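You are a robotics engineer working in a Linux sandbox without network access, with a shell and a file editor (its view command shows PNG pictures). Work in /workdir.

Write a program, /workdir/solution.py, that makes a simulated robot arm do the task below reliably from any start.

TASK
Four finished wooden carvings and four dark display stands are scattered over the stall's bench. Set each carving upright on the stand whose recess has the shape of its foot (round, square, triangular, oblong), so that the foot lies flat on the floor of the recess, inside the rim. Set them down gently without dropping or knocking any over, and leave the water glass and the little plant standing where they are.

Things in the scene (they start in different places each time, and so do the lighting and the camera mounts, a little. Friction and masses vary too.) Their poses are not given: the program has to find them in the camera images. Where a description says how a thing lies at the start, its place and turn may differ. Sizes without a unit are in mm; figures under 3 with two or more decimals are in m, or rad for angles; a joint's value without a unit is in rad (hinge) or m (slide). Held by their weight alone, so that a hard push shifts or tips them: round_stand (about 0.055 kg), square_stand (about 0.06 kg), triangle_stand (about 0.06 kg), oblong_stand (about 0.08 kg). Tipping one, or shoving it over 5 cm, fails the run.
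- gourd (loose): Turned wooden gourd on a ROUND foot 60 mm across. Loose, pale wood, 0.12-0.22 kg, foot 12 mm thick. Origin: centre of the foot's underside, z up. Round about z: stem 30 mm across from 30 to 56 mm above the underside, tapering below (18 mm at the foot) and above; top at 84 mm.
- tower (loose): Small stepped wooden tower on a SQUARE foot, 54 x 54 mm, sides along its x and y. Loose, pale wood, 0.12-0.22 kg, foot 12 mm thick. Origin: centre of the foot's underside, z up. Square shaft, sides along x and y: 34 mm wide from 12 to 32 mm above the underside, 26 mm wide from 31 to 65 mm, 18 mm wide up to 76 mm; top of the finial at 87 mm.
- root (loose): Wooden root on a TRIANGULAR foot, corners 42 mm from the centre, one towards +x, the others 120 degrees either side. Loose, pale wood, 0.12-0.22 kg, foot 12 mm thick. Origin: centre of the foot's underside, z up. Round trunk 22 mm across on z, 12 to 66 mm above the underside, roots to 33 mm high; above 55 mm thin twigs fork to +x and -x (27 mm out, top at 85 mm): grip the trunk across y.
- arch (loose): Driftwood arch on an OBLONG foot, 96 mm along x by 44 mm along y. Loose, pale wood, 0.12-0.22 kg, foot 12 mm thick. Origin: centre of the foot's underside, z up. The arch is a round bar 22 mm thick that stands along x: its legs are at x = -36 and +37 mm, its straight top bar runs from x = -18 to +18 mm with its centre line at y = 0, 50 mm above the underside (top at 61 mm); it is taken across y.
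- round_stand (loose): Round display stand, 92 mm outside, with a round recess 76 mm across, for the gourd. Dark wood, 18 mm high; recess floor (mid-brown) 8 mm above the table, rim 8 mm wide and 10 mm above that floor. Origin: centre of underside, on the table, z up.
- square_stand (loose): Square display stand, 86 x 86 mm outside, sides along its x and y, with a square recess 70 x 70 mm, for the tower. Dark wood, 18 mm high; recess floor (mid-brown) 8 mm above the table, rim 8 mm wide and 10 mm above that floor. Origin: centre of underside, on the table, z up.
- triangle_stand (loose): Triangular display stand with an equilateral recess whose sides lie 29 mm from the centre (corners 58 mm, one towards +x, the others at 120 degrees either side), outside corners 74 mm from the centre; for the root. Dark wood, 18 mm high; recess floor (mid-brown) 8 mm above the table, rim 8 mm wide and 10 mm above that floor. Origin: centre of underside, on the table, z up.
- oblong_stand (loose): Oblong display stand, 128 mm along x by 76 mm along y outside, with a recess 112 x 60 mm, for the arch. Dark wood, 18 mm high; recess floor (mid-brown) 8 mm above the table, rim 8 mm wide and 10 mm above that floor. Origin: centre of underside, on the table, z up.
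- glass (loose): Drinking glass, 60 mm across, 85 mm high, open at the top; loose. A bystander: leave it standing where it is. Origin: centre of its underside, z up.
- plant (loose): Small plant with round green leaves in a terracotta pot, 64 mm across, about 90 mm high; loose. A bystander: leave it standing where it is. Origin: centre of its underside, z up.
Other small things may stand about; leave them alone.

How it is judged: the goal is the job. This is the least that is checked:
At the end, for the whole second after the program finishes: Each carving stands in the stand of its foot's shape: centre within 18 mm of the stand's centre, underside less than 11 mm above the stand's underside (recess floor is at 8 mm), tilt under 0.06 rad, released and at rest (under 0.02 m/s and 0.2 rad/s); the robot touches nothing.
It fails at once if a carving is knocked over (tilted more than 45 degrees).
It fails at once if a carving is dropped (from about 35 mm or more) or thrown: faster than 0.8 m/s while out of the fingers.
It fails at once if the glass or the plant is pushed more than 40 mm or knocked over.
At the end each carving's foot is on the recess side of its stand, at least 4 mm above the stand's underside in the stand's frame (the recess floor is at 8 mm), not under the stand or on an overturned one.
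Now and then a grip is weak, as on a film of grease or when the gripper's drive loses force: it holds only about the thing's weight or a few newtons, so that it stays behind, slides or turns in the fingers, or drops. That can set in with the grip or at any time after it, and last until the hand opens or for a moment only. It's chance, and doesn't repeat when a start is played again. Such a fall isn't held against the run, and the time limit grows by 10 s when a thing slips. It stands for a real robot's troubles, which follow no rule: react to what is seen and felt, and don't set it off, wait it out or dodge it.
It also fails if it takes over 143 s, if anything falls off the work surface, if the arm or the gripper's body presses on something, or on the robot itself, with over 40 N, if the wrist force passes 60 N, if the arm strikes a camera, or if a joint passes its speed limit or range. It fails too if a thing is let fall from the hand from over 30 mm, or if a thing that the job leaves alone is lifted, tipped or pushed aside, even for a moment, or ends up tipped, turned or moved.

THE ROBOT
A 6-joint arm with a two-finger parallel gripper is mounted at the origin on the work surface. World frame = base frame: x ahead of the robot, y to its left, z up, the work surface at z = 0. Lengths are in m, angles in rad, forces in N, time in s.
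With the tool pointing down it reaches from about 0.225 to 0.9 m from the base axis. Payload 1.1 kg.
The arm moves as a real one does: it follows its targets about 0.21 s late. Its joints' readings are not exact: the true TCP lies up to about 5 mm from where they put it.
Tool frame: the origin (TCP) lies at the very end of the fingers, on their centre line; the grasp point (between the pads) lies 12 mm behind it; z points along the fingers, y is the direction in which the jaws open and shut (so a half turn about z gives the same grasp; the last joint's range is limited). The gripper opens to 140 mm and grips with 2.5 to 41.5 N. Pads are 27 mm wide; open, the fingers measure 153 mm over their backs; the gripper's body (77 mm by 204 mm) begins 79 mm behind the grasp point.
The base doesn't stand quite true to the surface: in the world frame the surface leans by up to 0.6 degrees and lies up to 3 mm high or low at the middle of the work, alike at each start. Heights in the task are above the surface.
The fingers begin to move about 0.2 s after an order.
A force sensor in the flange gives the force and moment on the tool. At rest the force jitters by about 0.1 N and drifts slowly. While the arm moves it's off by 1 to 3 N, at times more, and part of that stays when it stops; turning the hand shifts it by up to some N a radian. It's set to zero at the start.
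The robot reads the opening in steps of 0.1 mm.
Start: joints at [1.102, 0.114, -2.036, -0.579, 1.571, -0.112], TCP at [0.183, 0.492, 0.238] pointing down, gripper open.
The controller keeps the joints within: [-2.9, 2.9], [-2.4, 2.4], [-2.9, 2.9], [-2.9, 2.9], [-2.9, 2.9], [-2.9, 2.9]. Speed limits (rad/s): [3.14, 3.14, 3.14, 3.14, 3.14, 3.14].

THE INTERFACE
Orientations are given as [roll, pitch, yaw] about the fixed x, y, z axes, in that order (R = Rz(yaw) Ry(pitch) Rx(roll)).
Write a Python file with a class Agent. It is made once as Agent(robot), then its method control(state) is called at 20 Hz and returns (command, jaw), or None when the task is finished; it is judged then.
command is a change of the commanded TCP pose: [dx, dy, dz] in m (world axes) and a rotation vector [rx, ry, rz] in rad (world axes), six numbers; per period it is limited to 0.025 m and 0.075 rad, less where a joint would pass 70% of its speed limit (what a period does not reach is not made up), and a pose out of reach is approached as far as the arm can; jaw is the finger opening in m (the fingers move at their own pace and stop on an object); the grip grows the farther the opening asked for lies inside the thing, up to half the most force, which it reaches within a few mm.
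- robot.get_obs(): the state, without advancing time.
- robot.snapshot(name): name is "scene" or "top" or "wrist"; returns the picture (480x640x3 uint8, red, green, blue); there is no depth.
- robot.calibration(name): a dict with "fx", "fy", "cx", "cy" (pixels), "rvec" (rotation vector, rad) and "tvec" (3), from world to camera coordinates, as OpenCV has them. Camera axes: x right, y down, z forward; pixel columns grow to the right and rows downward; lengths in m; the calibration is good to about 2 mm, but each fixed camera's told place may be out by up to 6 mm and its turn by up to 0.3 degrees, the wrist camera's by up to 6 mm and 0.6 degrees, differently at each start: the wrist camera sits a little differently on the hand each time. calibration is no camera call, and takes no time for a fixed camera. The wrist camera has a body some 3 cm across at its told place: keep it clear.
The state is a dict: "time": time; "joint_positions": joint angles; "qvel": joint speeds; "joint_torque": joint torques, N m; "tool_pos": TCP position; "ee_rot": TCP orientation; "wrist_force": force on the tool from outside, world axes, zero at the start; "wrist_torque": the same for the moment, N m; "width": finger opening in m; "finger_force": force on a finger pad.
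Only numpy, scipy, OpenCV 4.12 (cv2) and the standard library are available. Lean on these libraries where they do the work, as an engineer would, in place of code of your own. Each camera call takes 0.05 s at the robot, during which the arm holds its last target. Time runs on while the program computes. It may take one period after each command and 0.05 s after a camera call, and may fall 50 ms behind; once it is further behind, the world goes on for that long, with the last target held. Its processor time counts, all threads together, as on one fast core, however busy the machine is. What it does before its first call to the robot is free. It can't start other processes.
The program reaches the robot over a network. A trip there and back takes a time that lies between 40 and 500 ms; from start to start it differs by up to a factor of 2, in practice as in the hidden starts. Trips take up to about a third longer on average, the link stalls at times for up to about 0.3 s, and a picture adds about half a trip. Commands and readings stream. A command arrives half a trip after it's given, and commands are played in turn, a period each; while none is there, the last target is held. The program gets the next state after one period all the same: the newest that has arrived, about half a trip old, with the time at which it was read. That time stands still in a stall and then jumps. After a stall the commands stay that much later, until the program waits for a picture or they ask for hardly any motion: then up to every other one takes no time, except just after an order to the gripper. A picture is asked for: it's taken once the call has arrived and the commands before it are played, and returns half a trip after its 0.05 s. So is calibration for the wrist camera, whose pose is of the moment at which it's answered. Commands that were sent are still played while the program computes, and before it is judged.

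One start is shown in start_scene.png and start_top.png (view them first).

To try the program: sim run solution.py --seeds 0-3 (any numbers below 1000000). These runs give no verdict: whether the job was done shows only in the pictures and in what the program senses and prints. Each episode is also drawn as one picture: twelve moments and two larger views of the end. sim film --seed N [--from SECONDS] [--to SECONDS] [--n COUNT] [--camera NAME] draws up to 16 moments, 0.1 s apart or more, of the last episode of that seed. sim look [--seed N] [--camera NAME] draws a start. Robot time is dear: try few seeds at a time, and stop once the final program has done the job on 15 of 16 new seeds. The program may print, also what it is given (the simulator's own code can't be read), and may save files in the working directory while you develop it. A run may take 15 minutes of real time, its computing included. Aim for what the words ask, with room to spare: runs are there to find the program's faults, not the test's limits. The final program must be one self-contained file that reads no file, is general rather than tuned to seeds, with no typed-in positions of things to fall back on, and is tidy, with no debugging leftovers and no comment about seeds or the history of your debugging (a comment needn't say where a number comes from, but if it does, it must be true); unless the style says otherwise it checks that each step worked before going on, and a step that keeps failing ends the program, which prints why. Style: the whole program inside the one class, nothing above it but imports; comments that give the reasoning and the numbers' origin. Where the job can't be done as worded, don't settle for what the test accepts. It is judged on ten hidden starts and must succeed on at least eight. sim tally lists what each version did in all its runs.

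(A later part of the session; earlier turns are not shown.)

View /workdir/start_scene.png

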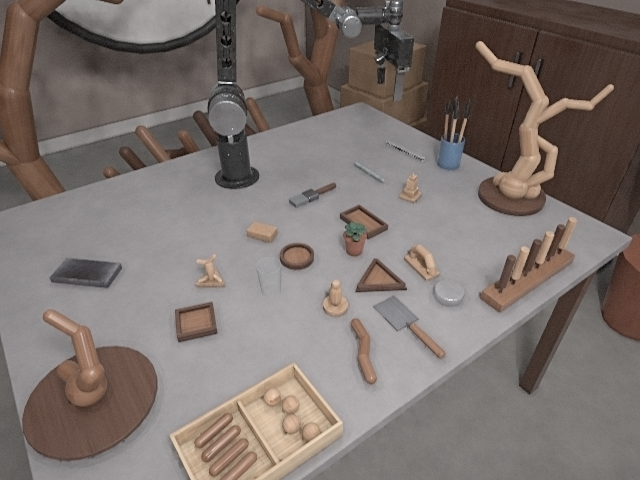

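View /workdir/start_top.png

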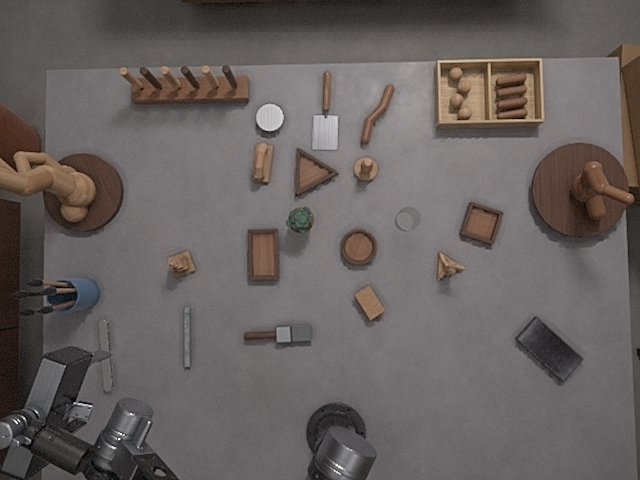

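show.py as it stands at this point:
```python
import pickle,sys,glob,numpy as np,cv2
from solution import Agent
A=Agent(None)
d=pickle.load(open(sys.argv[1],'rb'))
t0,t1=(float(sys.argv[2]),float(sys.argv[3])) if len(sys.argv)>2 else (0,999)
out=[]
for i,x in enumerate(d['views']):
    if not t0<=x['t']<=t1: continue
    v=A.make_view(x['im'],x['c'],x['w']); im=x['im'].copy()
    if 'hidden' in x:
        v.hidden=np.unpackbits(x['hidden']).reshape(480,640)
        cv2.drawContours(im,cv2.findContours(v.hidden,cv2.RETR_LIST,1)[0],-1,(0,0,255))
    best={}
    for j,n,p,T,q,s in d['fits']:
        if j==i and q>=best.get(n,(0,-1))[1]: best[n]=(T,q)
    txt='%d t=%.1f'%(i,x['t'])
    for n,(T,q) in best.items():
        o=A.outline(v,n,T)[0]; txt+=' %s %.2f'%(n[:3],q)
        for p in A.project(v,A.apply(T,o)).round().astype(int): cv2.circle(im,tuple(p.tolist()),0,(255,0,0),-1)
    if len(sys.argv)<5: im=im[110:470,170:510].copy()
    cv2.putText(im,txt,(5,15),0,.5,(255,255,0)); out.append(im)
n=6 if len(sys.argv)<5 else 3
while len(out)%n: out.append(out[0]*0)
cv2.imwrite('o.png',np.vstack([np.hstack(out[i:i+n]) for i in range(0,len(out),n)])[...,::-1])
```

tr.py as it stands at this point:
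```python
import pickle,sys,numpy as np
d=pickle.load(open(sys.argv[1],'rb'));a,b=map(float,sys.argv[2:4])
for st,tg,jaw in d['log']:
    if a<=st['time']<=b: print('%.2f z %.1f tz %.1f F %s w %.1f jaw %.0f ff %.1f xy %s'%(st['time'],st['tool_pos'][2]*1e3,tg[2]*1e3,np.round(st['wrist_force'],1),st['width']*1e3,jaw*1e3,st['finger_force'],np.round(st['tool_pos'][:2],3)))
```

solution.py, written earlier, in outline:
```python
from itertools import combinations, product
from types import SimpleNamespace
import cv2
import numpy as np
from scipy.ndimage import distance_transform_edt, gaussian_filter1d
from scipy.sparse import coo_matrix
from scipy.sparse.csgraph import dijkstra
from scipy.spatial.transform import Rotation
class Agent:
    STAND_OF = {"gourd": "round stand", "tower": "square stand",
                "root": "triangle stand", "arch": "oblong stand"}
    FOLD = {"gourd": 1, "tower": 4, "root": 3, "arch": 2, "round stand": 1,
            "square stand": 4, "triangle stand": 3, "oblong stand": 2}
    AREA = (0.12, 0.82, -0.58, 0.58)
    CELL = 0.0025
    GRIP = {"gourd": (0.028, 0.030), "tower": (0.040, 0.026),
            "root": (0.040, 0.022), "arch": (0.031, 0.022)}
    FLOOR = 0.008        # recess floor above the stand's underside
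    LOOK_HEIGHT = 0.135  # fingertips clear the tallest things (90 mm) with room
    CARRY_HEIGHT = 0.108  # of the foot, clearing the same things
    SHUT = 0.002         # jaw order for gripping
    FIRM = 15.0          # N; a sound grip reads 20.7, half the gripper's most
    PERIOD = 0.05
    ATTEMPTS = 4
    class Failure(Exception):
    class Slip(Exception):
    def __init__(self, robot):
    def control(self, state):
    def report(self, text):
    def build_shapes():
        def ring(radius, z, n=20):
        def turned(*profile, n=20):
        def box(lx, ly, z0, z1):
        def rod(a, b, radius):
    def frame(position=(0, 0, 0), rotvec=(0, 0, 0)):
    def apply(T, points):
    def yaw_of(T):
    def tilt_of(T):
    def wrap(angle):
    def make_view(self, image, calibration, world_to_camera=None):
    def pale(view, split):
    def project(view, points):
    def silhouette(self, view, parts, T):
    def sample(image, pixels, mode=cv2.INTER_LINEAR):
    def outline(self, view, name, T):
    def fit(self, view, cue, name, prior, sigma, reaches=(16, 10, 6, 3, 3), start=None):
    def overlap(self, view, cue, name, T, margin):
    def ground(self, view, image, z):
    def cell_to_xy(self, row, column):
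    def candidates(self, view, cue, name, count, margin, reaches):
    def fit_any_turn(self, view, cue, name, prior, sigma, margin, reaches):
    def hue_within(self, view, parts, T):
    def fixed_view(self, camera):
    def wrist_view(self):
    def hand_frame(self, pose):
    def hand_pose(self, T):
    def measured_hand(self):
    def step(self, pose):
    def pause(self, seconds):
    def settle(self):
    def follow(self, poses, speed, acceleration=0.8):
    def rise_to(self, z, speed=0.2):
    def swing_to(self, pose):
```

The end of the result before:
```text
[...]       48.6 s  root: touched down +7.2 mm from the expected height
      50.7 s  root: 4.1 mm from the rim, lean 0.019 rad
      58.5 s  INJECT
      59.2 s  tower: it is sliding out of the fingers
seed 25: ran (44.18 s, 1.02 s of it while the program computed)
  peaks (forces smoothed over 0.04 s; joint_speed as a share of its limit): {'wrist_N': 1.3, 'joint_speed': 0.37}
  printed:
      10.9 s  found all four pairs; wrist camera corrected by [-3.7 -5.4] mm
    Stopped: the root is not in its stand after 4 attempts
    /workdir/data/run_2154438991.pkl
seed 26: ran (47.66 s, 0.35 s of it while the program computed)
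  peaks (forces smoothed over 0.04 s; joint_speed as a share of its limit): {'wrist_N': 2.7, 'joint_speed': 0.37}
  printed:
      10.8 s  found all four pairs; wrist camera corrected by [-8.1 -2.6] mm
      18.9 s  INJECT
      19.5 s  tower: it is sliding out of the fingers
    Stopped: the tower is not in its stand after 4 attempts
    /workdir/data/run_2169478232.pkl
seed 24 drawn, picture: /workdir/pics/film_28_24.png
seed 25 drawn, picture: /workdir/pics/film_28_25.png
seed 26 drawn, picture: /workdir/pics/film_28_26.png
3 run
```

```bash
cd /workdir; python3 show.py data/run_2154438991.pkl 10 25 full; cp o.png o1.png;  python3 show.py data/run_2169478232.pkl 17 36 full; sim film --seed 24 --from 58.4 --to 65.4 --n 16 --camera wrist
```

View /workdir/o1.png

View /workdir/o.png

```text
picture: /workdir/pics/part_0_24.png
```

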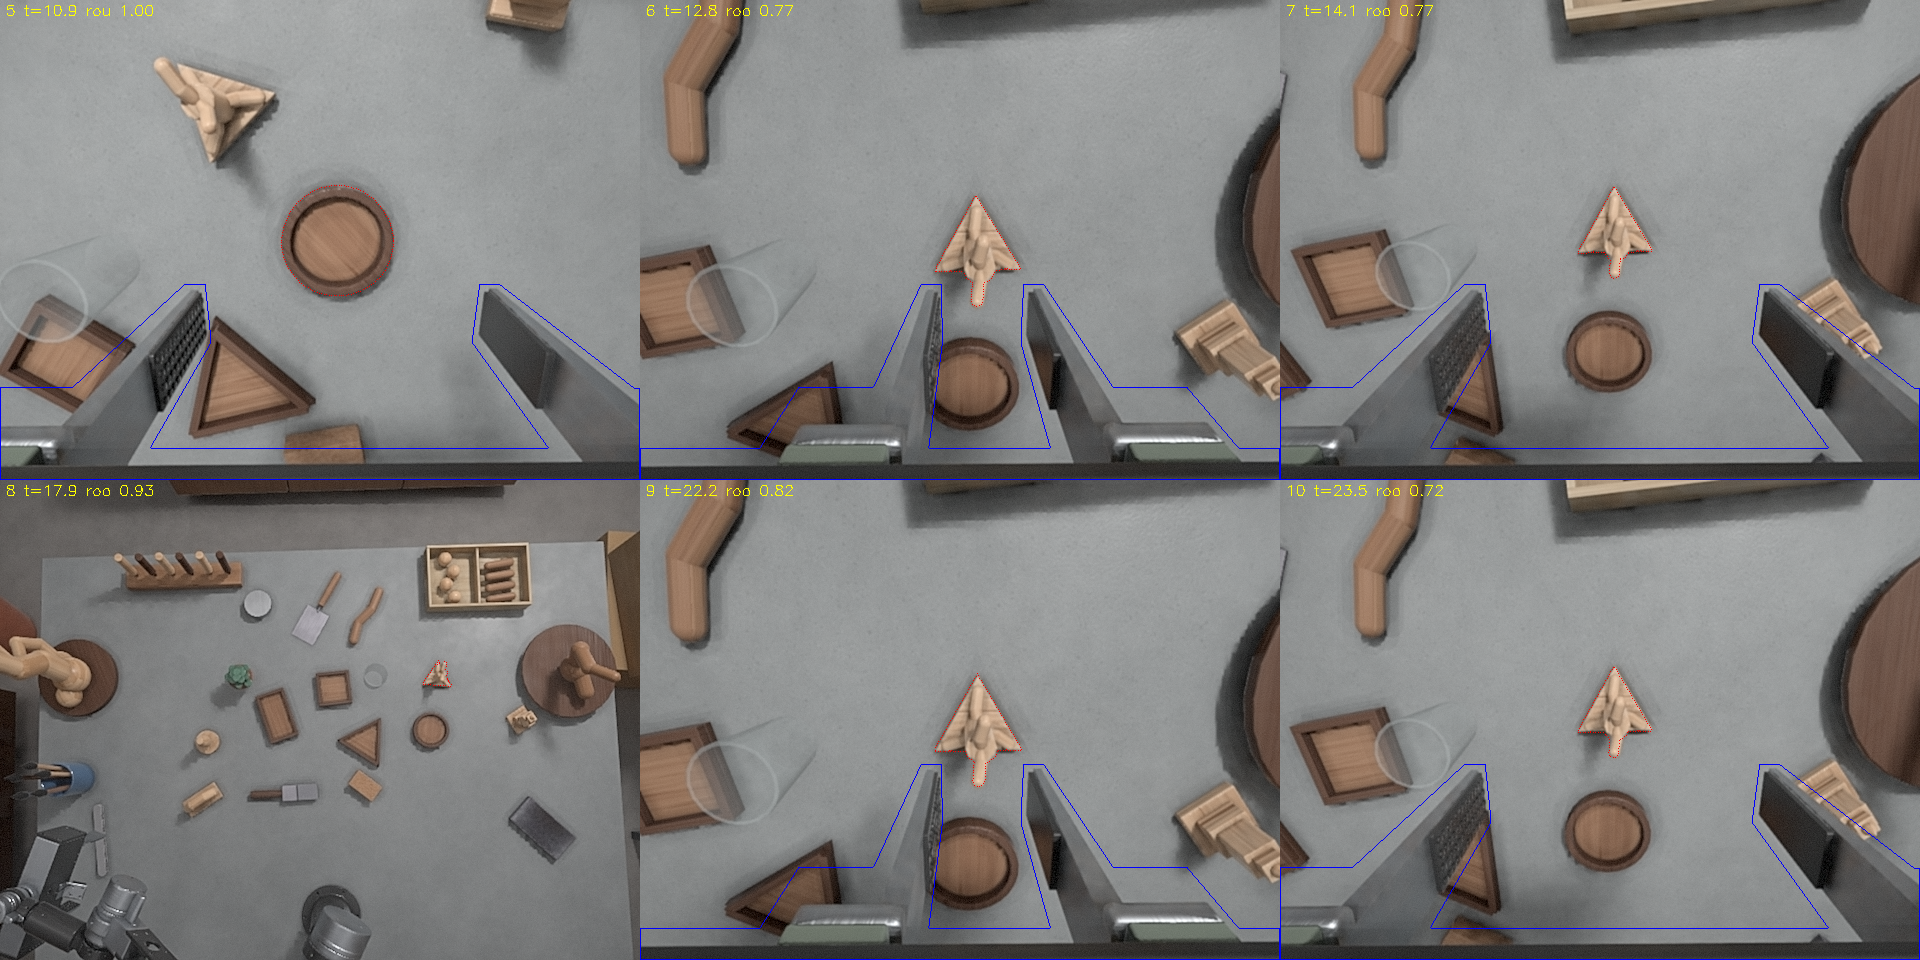

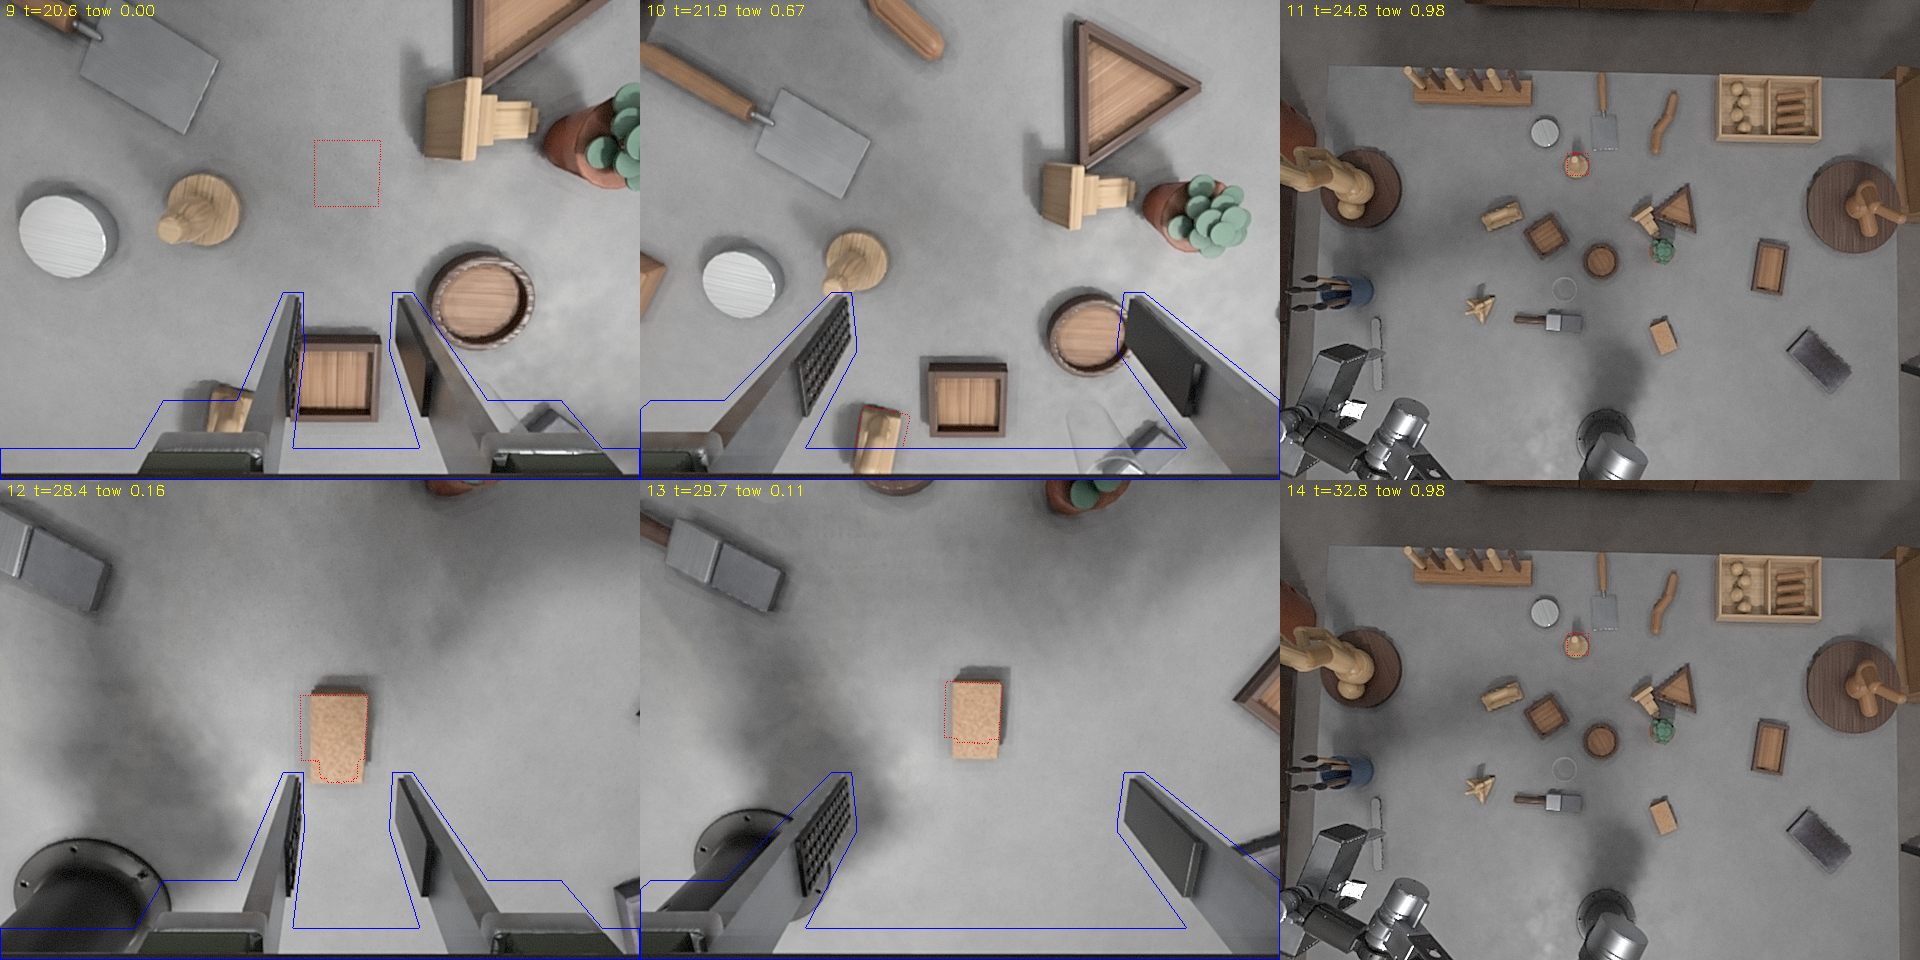

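View /workdir/pics/part_0_24.png

```bash
cd /workdir; sim film --seed 26 --from 18.9 --to 20.1 --n 12 --camera scene; python3 tr.py data/run_2169478232.pkl 18.8 19.8; cat > t4.py <<'E'
import pickle,glob,numpy as np,cv2
from solution import Agent
A=Agent(None)
for f in sorted(glob.glob('data/run_*'))[1:]:
    d=pickle.load(open(f,'rb')); s=''
    for i,x in enumerate(d['views'][:12]):
        if 'hidden' not in x: continue
        v=A.make_view(x['im'],x['c'],x['w'])
        F=[(q,n,T) for j,n,p,T,q,sg in d['fits'] if j==i]
        if not F: continue
        q,n,T=max(F,key=lambda e:e[0]); m=(cv2.erode(A.silhouette(v,A.shapes[n],T),np.ones((5,5),np.uint8))>0)&(v.wood[...,0]>.7)
        if m.sum() and i<8: s+=' %s %s'%(n[:3],np.percentile(v.hue[m],[10,50,90]).round(2))
    print(f[-8:],round(x['split'],3) if 'split' in x else '',s)
E
python3 t4.py
```

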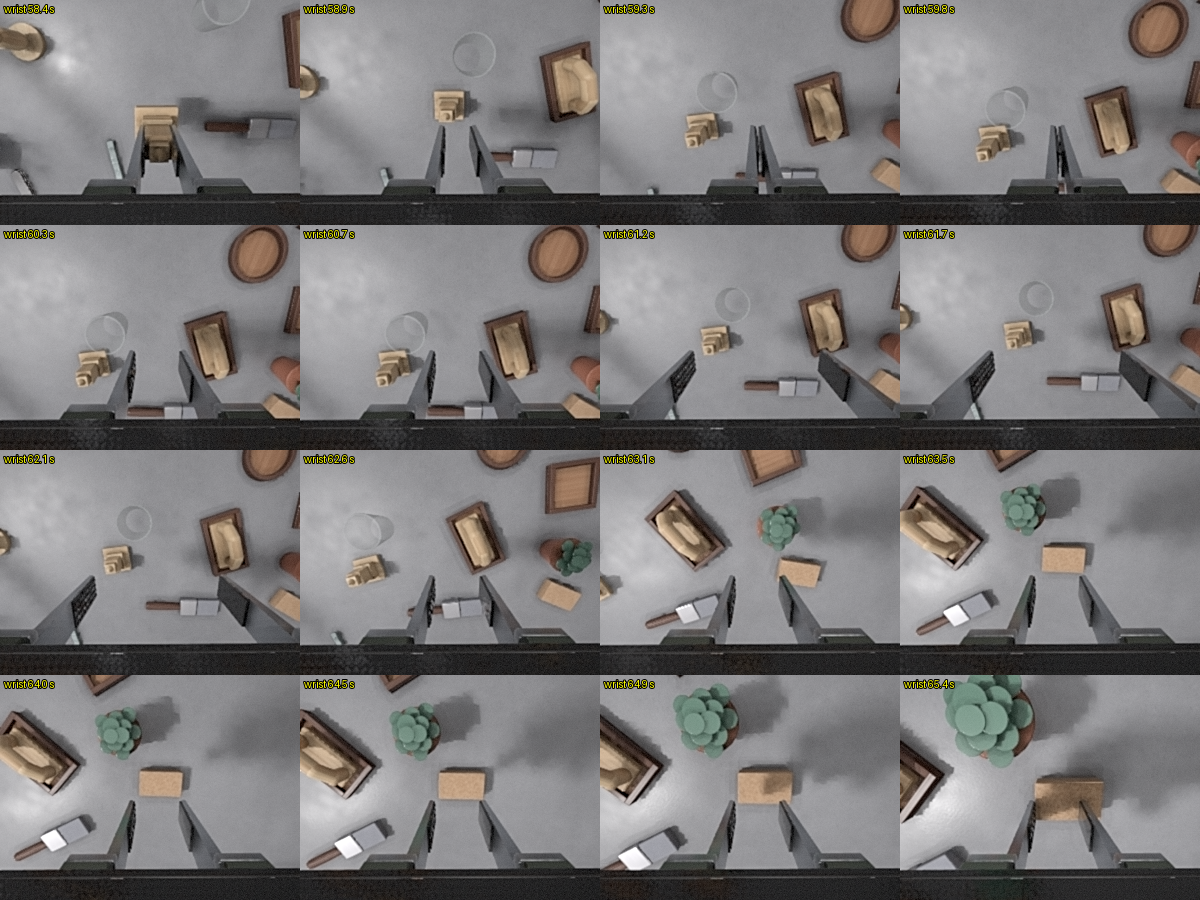

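```text
picture: /workdir/pics/part_1_26.png
18.82 z 142.6 tz 144.4 F [ 0.8 -0.5 -3. ] w 25.9 jaw 2 ff 20.7 xy [ 0.677 -0.154]
18.88 z 142.8 tz 144.5 F [ 0.2 -0.1 -3. ] w 25.9 jaw 2 ff 20.7 xy [ 0.673 -0.14 ]
18.93 z 143.1 tz 144.6 F [-1.1 -0.4 -2.6] w 25.9 jaw 2 ff 20.7 xy [ 0.669 -0.129]
18.98 z 143.4 tz 144.6 F [-1.3  0.4 -2.1] w 25.9 jaw 2 ff 20.7 xy [ 0.664 -0.118]
19.02 z 143.6 tz 144.7 F [ 0.   0.5 -2.8] w 25.9 jaw 2 ff 20.7 xy [ 0.659 -0.106]
19.07 z 143.7 tz 144.8 F [ 0.1 -0.7 -2.2] w 25.9 jaw 2 ff 20.7 xy [ 0.655 -0.097]
19.12 z 143.9 tz 144.9 F [-1.  -0.5 -2.3] w 25.9 jaw 2 ff 20.7 xy [ 0.648 -0.084]
19.18 z 144.4 tz 144.9 F [ 0.5 -0.2 -0.4] w 26.5 jaw 2 ff 0.0 xy [ 0.643 -0.073]
19.23 z 145.0 tz 145.0 F [ 0.2 -0.3 -0.2] w 26.6 jaw 2 ff 0.0 xy [ 0.638 -0.062]
19.27 z 145.3 tz 145.1 F [-0.4 -2.  -0. ] w 26.6 jaw 2 ff 0.0 xy [ 0.633 -0.051]
19.32 z 145.5 tz 145.1 F [-0.7 -0.4 -1. ] w 26.6 jaw 2 ff 0.0 xy [ 0.627 -0.04 ]
19.38 z 145.6 tz 145.2 F [-0.3 -0.7 -0.5] w 26.8 jaw 2 ff 0.0 xy [ 0.622 -0.028]
19.43 z 145.6 tz 145.3 F [-0.4 -0.8 -1.5] w 26.8 jaw 2 ff 0.0 xy [ 0.616 -0.017]
19.48 z 145.7 tz 145.7 F [-1.8 -0.3 -2.1] w 22.0 jaw 2 ff 0.0 xy [ 0.61  -0.006]
19.52 z 145.8 tz 145.7 F [-0.6  0.1  1.1] w 14.8 jaw 2 ff 0.0 xy [0.606 0.003]
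19.57 z 145.8 tz 145.7 F [-0.8 -0.3 -0.6] w 6.0 jaw 2 ff 0.0 xy [0.599 0.016]
19.62 z 145.9 tz 145.7 F [0.1 0.5 0.1] w 3.6 jaw 2 ff 0.0 xy [0.595 0.025]
19.68 z 146.1 tz 145.7 F [-1.2  0.8 -0.5] w 2.4 jaw 2 ff 0.0 xy [0.589 0.034]
19.73 z 146.4 tz 145.7 F [-1.4  0.2 -0.8] w 2.2 jaw 2 ff 0.0 xy [0.587 0.039]
19.77 z 146.5 tz 145.7 F [-0.5 -0.4 -0.5] w 2.0 jaw 2 ff 0.0 xy [0.585 0.043]
4605.pkl 0.465  tri [0.3  0.4  0.42] tri [0.29 0.4  0.42] obl [0.3  0.4  0.41] squ [0.3  0.41 0.42] rou [0.3  0.39 0.4 ] gou [0.49 0.51 0.52] gou [0.48 0.5  0.52]
2975.pkl 0.443  rou [0.26 0.36 0.38] rou [0.27 0.38 0.39] squ [0.27 0.38 0.4 ] obl [0.27 0.38 0.39] tri [0.27 0.37 0.4 ] roo [0.53 0.55 0.56] roo [0.53 0.55 0.57]
1456.pkl 0.43  tri [0.32 0.37 0.38] tri [0.32 0.37 0.39] rou [0.33 0.36 0.37] squ [0.33 0.37 0.38] obl [0.33 0.36 0.37] roo [0.54 0.56 0.58] roo [0.54 0.56 0.58]
0738.pkl 0.424  obl [0.28 0.36 0.37] obl [0.29 0.36 0.37] rou [0.29 0.35 0.36] squ [0.29 0.37 0.38] tri [0.29 0.36 0.38] gou [0.46 0.48 0.49] gou [0.46 0.48 0.49]
7584.pkl 0.453  tri [0.35 0.38 0.4 ] tri [0.36 0.39 0.41] obl [0.36 0.39 0.4 ] rou [0.36 0.39 0.4 ] squ [0.35 0.39 0.41] gou [0.52 0.55 0.58] gou [0.51 0.54 0.58]
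8991.pkl   obl [0.29 0.36 0.37] obl [0.3  0.37 0.38] squ [0.3  0.38 0.39] tri [0.3  0.37 0.39] rou [0.3  0.37 0.38] roo [0.44 0.45 0.45] roo [0.44 0.45 0.46]
8232.pkl   squ [0.31 0.42 0.44] squ [0.31 0.42 0.43] rou [0.31 0.41 0.43] tri [0.31 0.41 0.43] obl [0.32 0.41 0.43] tow [0.5  0.51 0.54] tow [0.5  0.51 0.54]
```

View /workdir/pics/part_1_26.png

```bash
cd /workdir; sim film --seed 26 --from 19.0 --to 20.1 --n 12 --camera wrist; sim film --seed 24 --from 17.5 --to 18.6 --n 8 --camera wrist
```

View /workdir/pics/part_2_26.png

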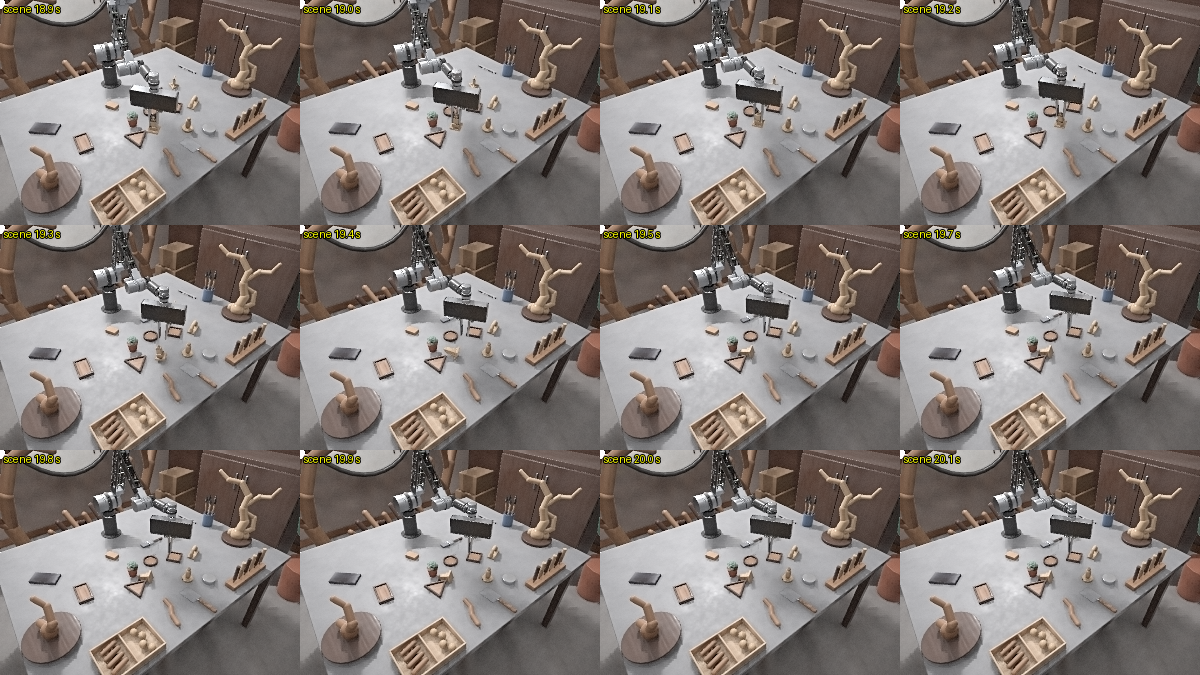

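```text
picture: /workdir/pics/part_2_26.png
picture: /workdir/pics/part_3_24.png
```

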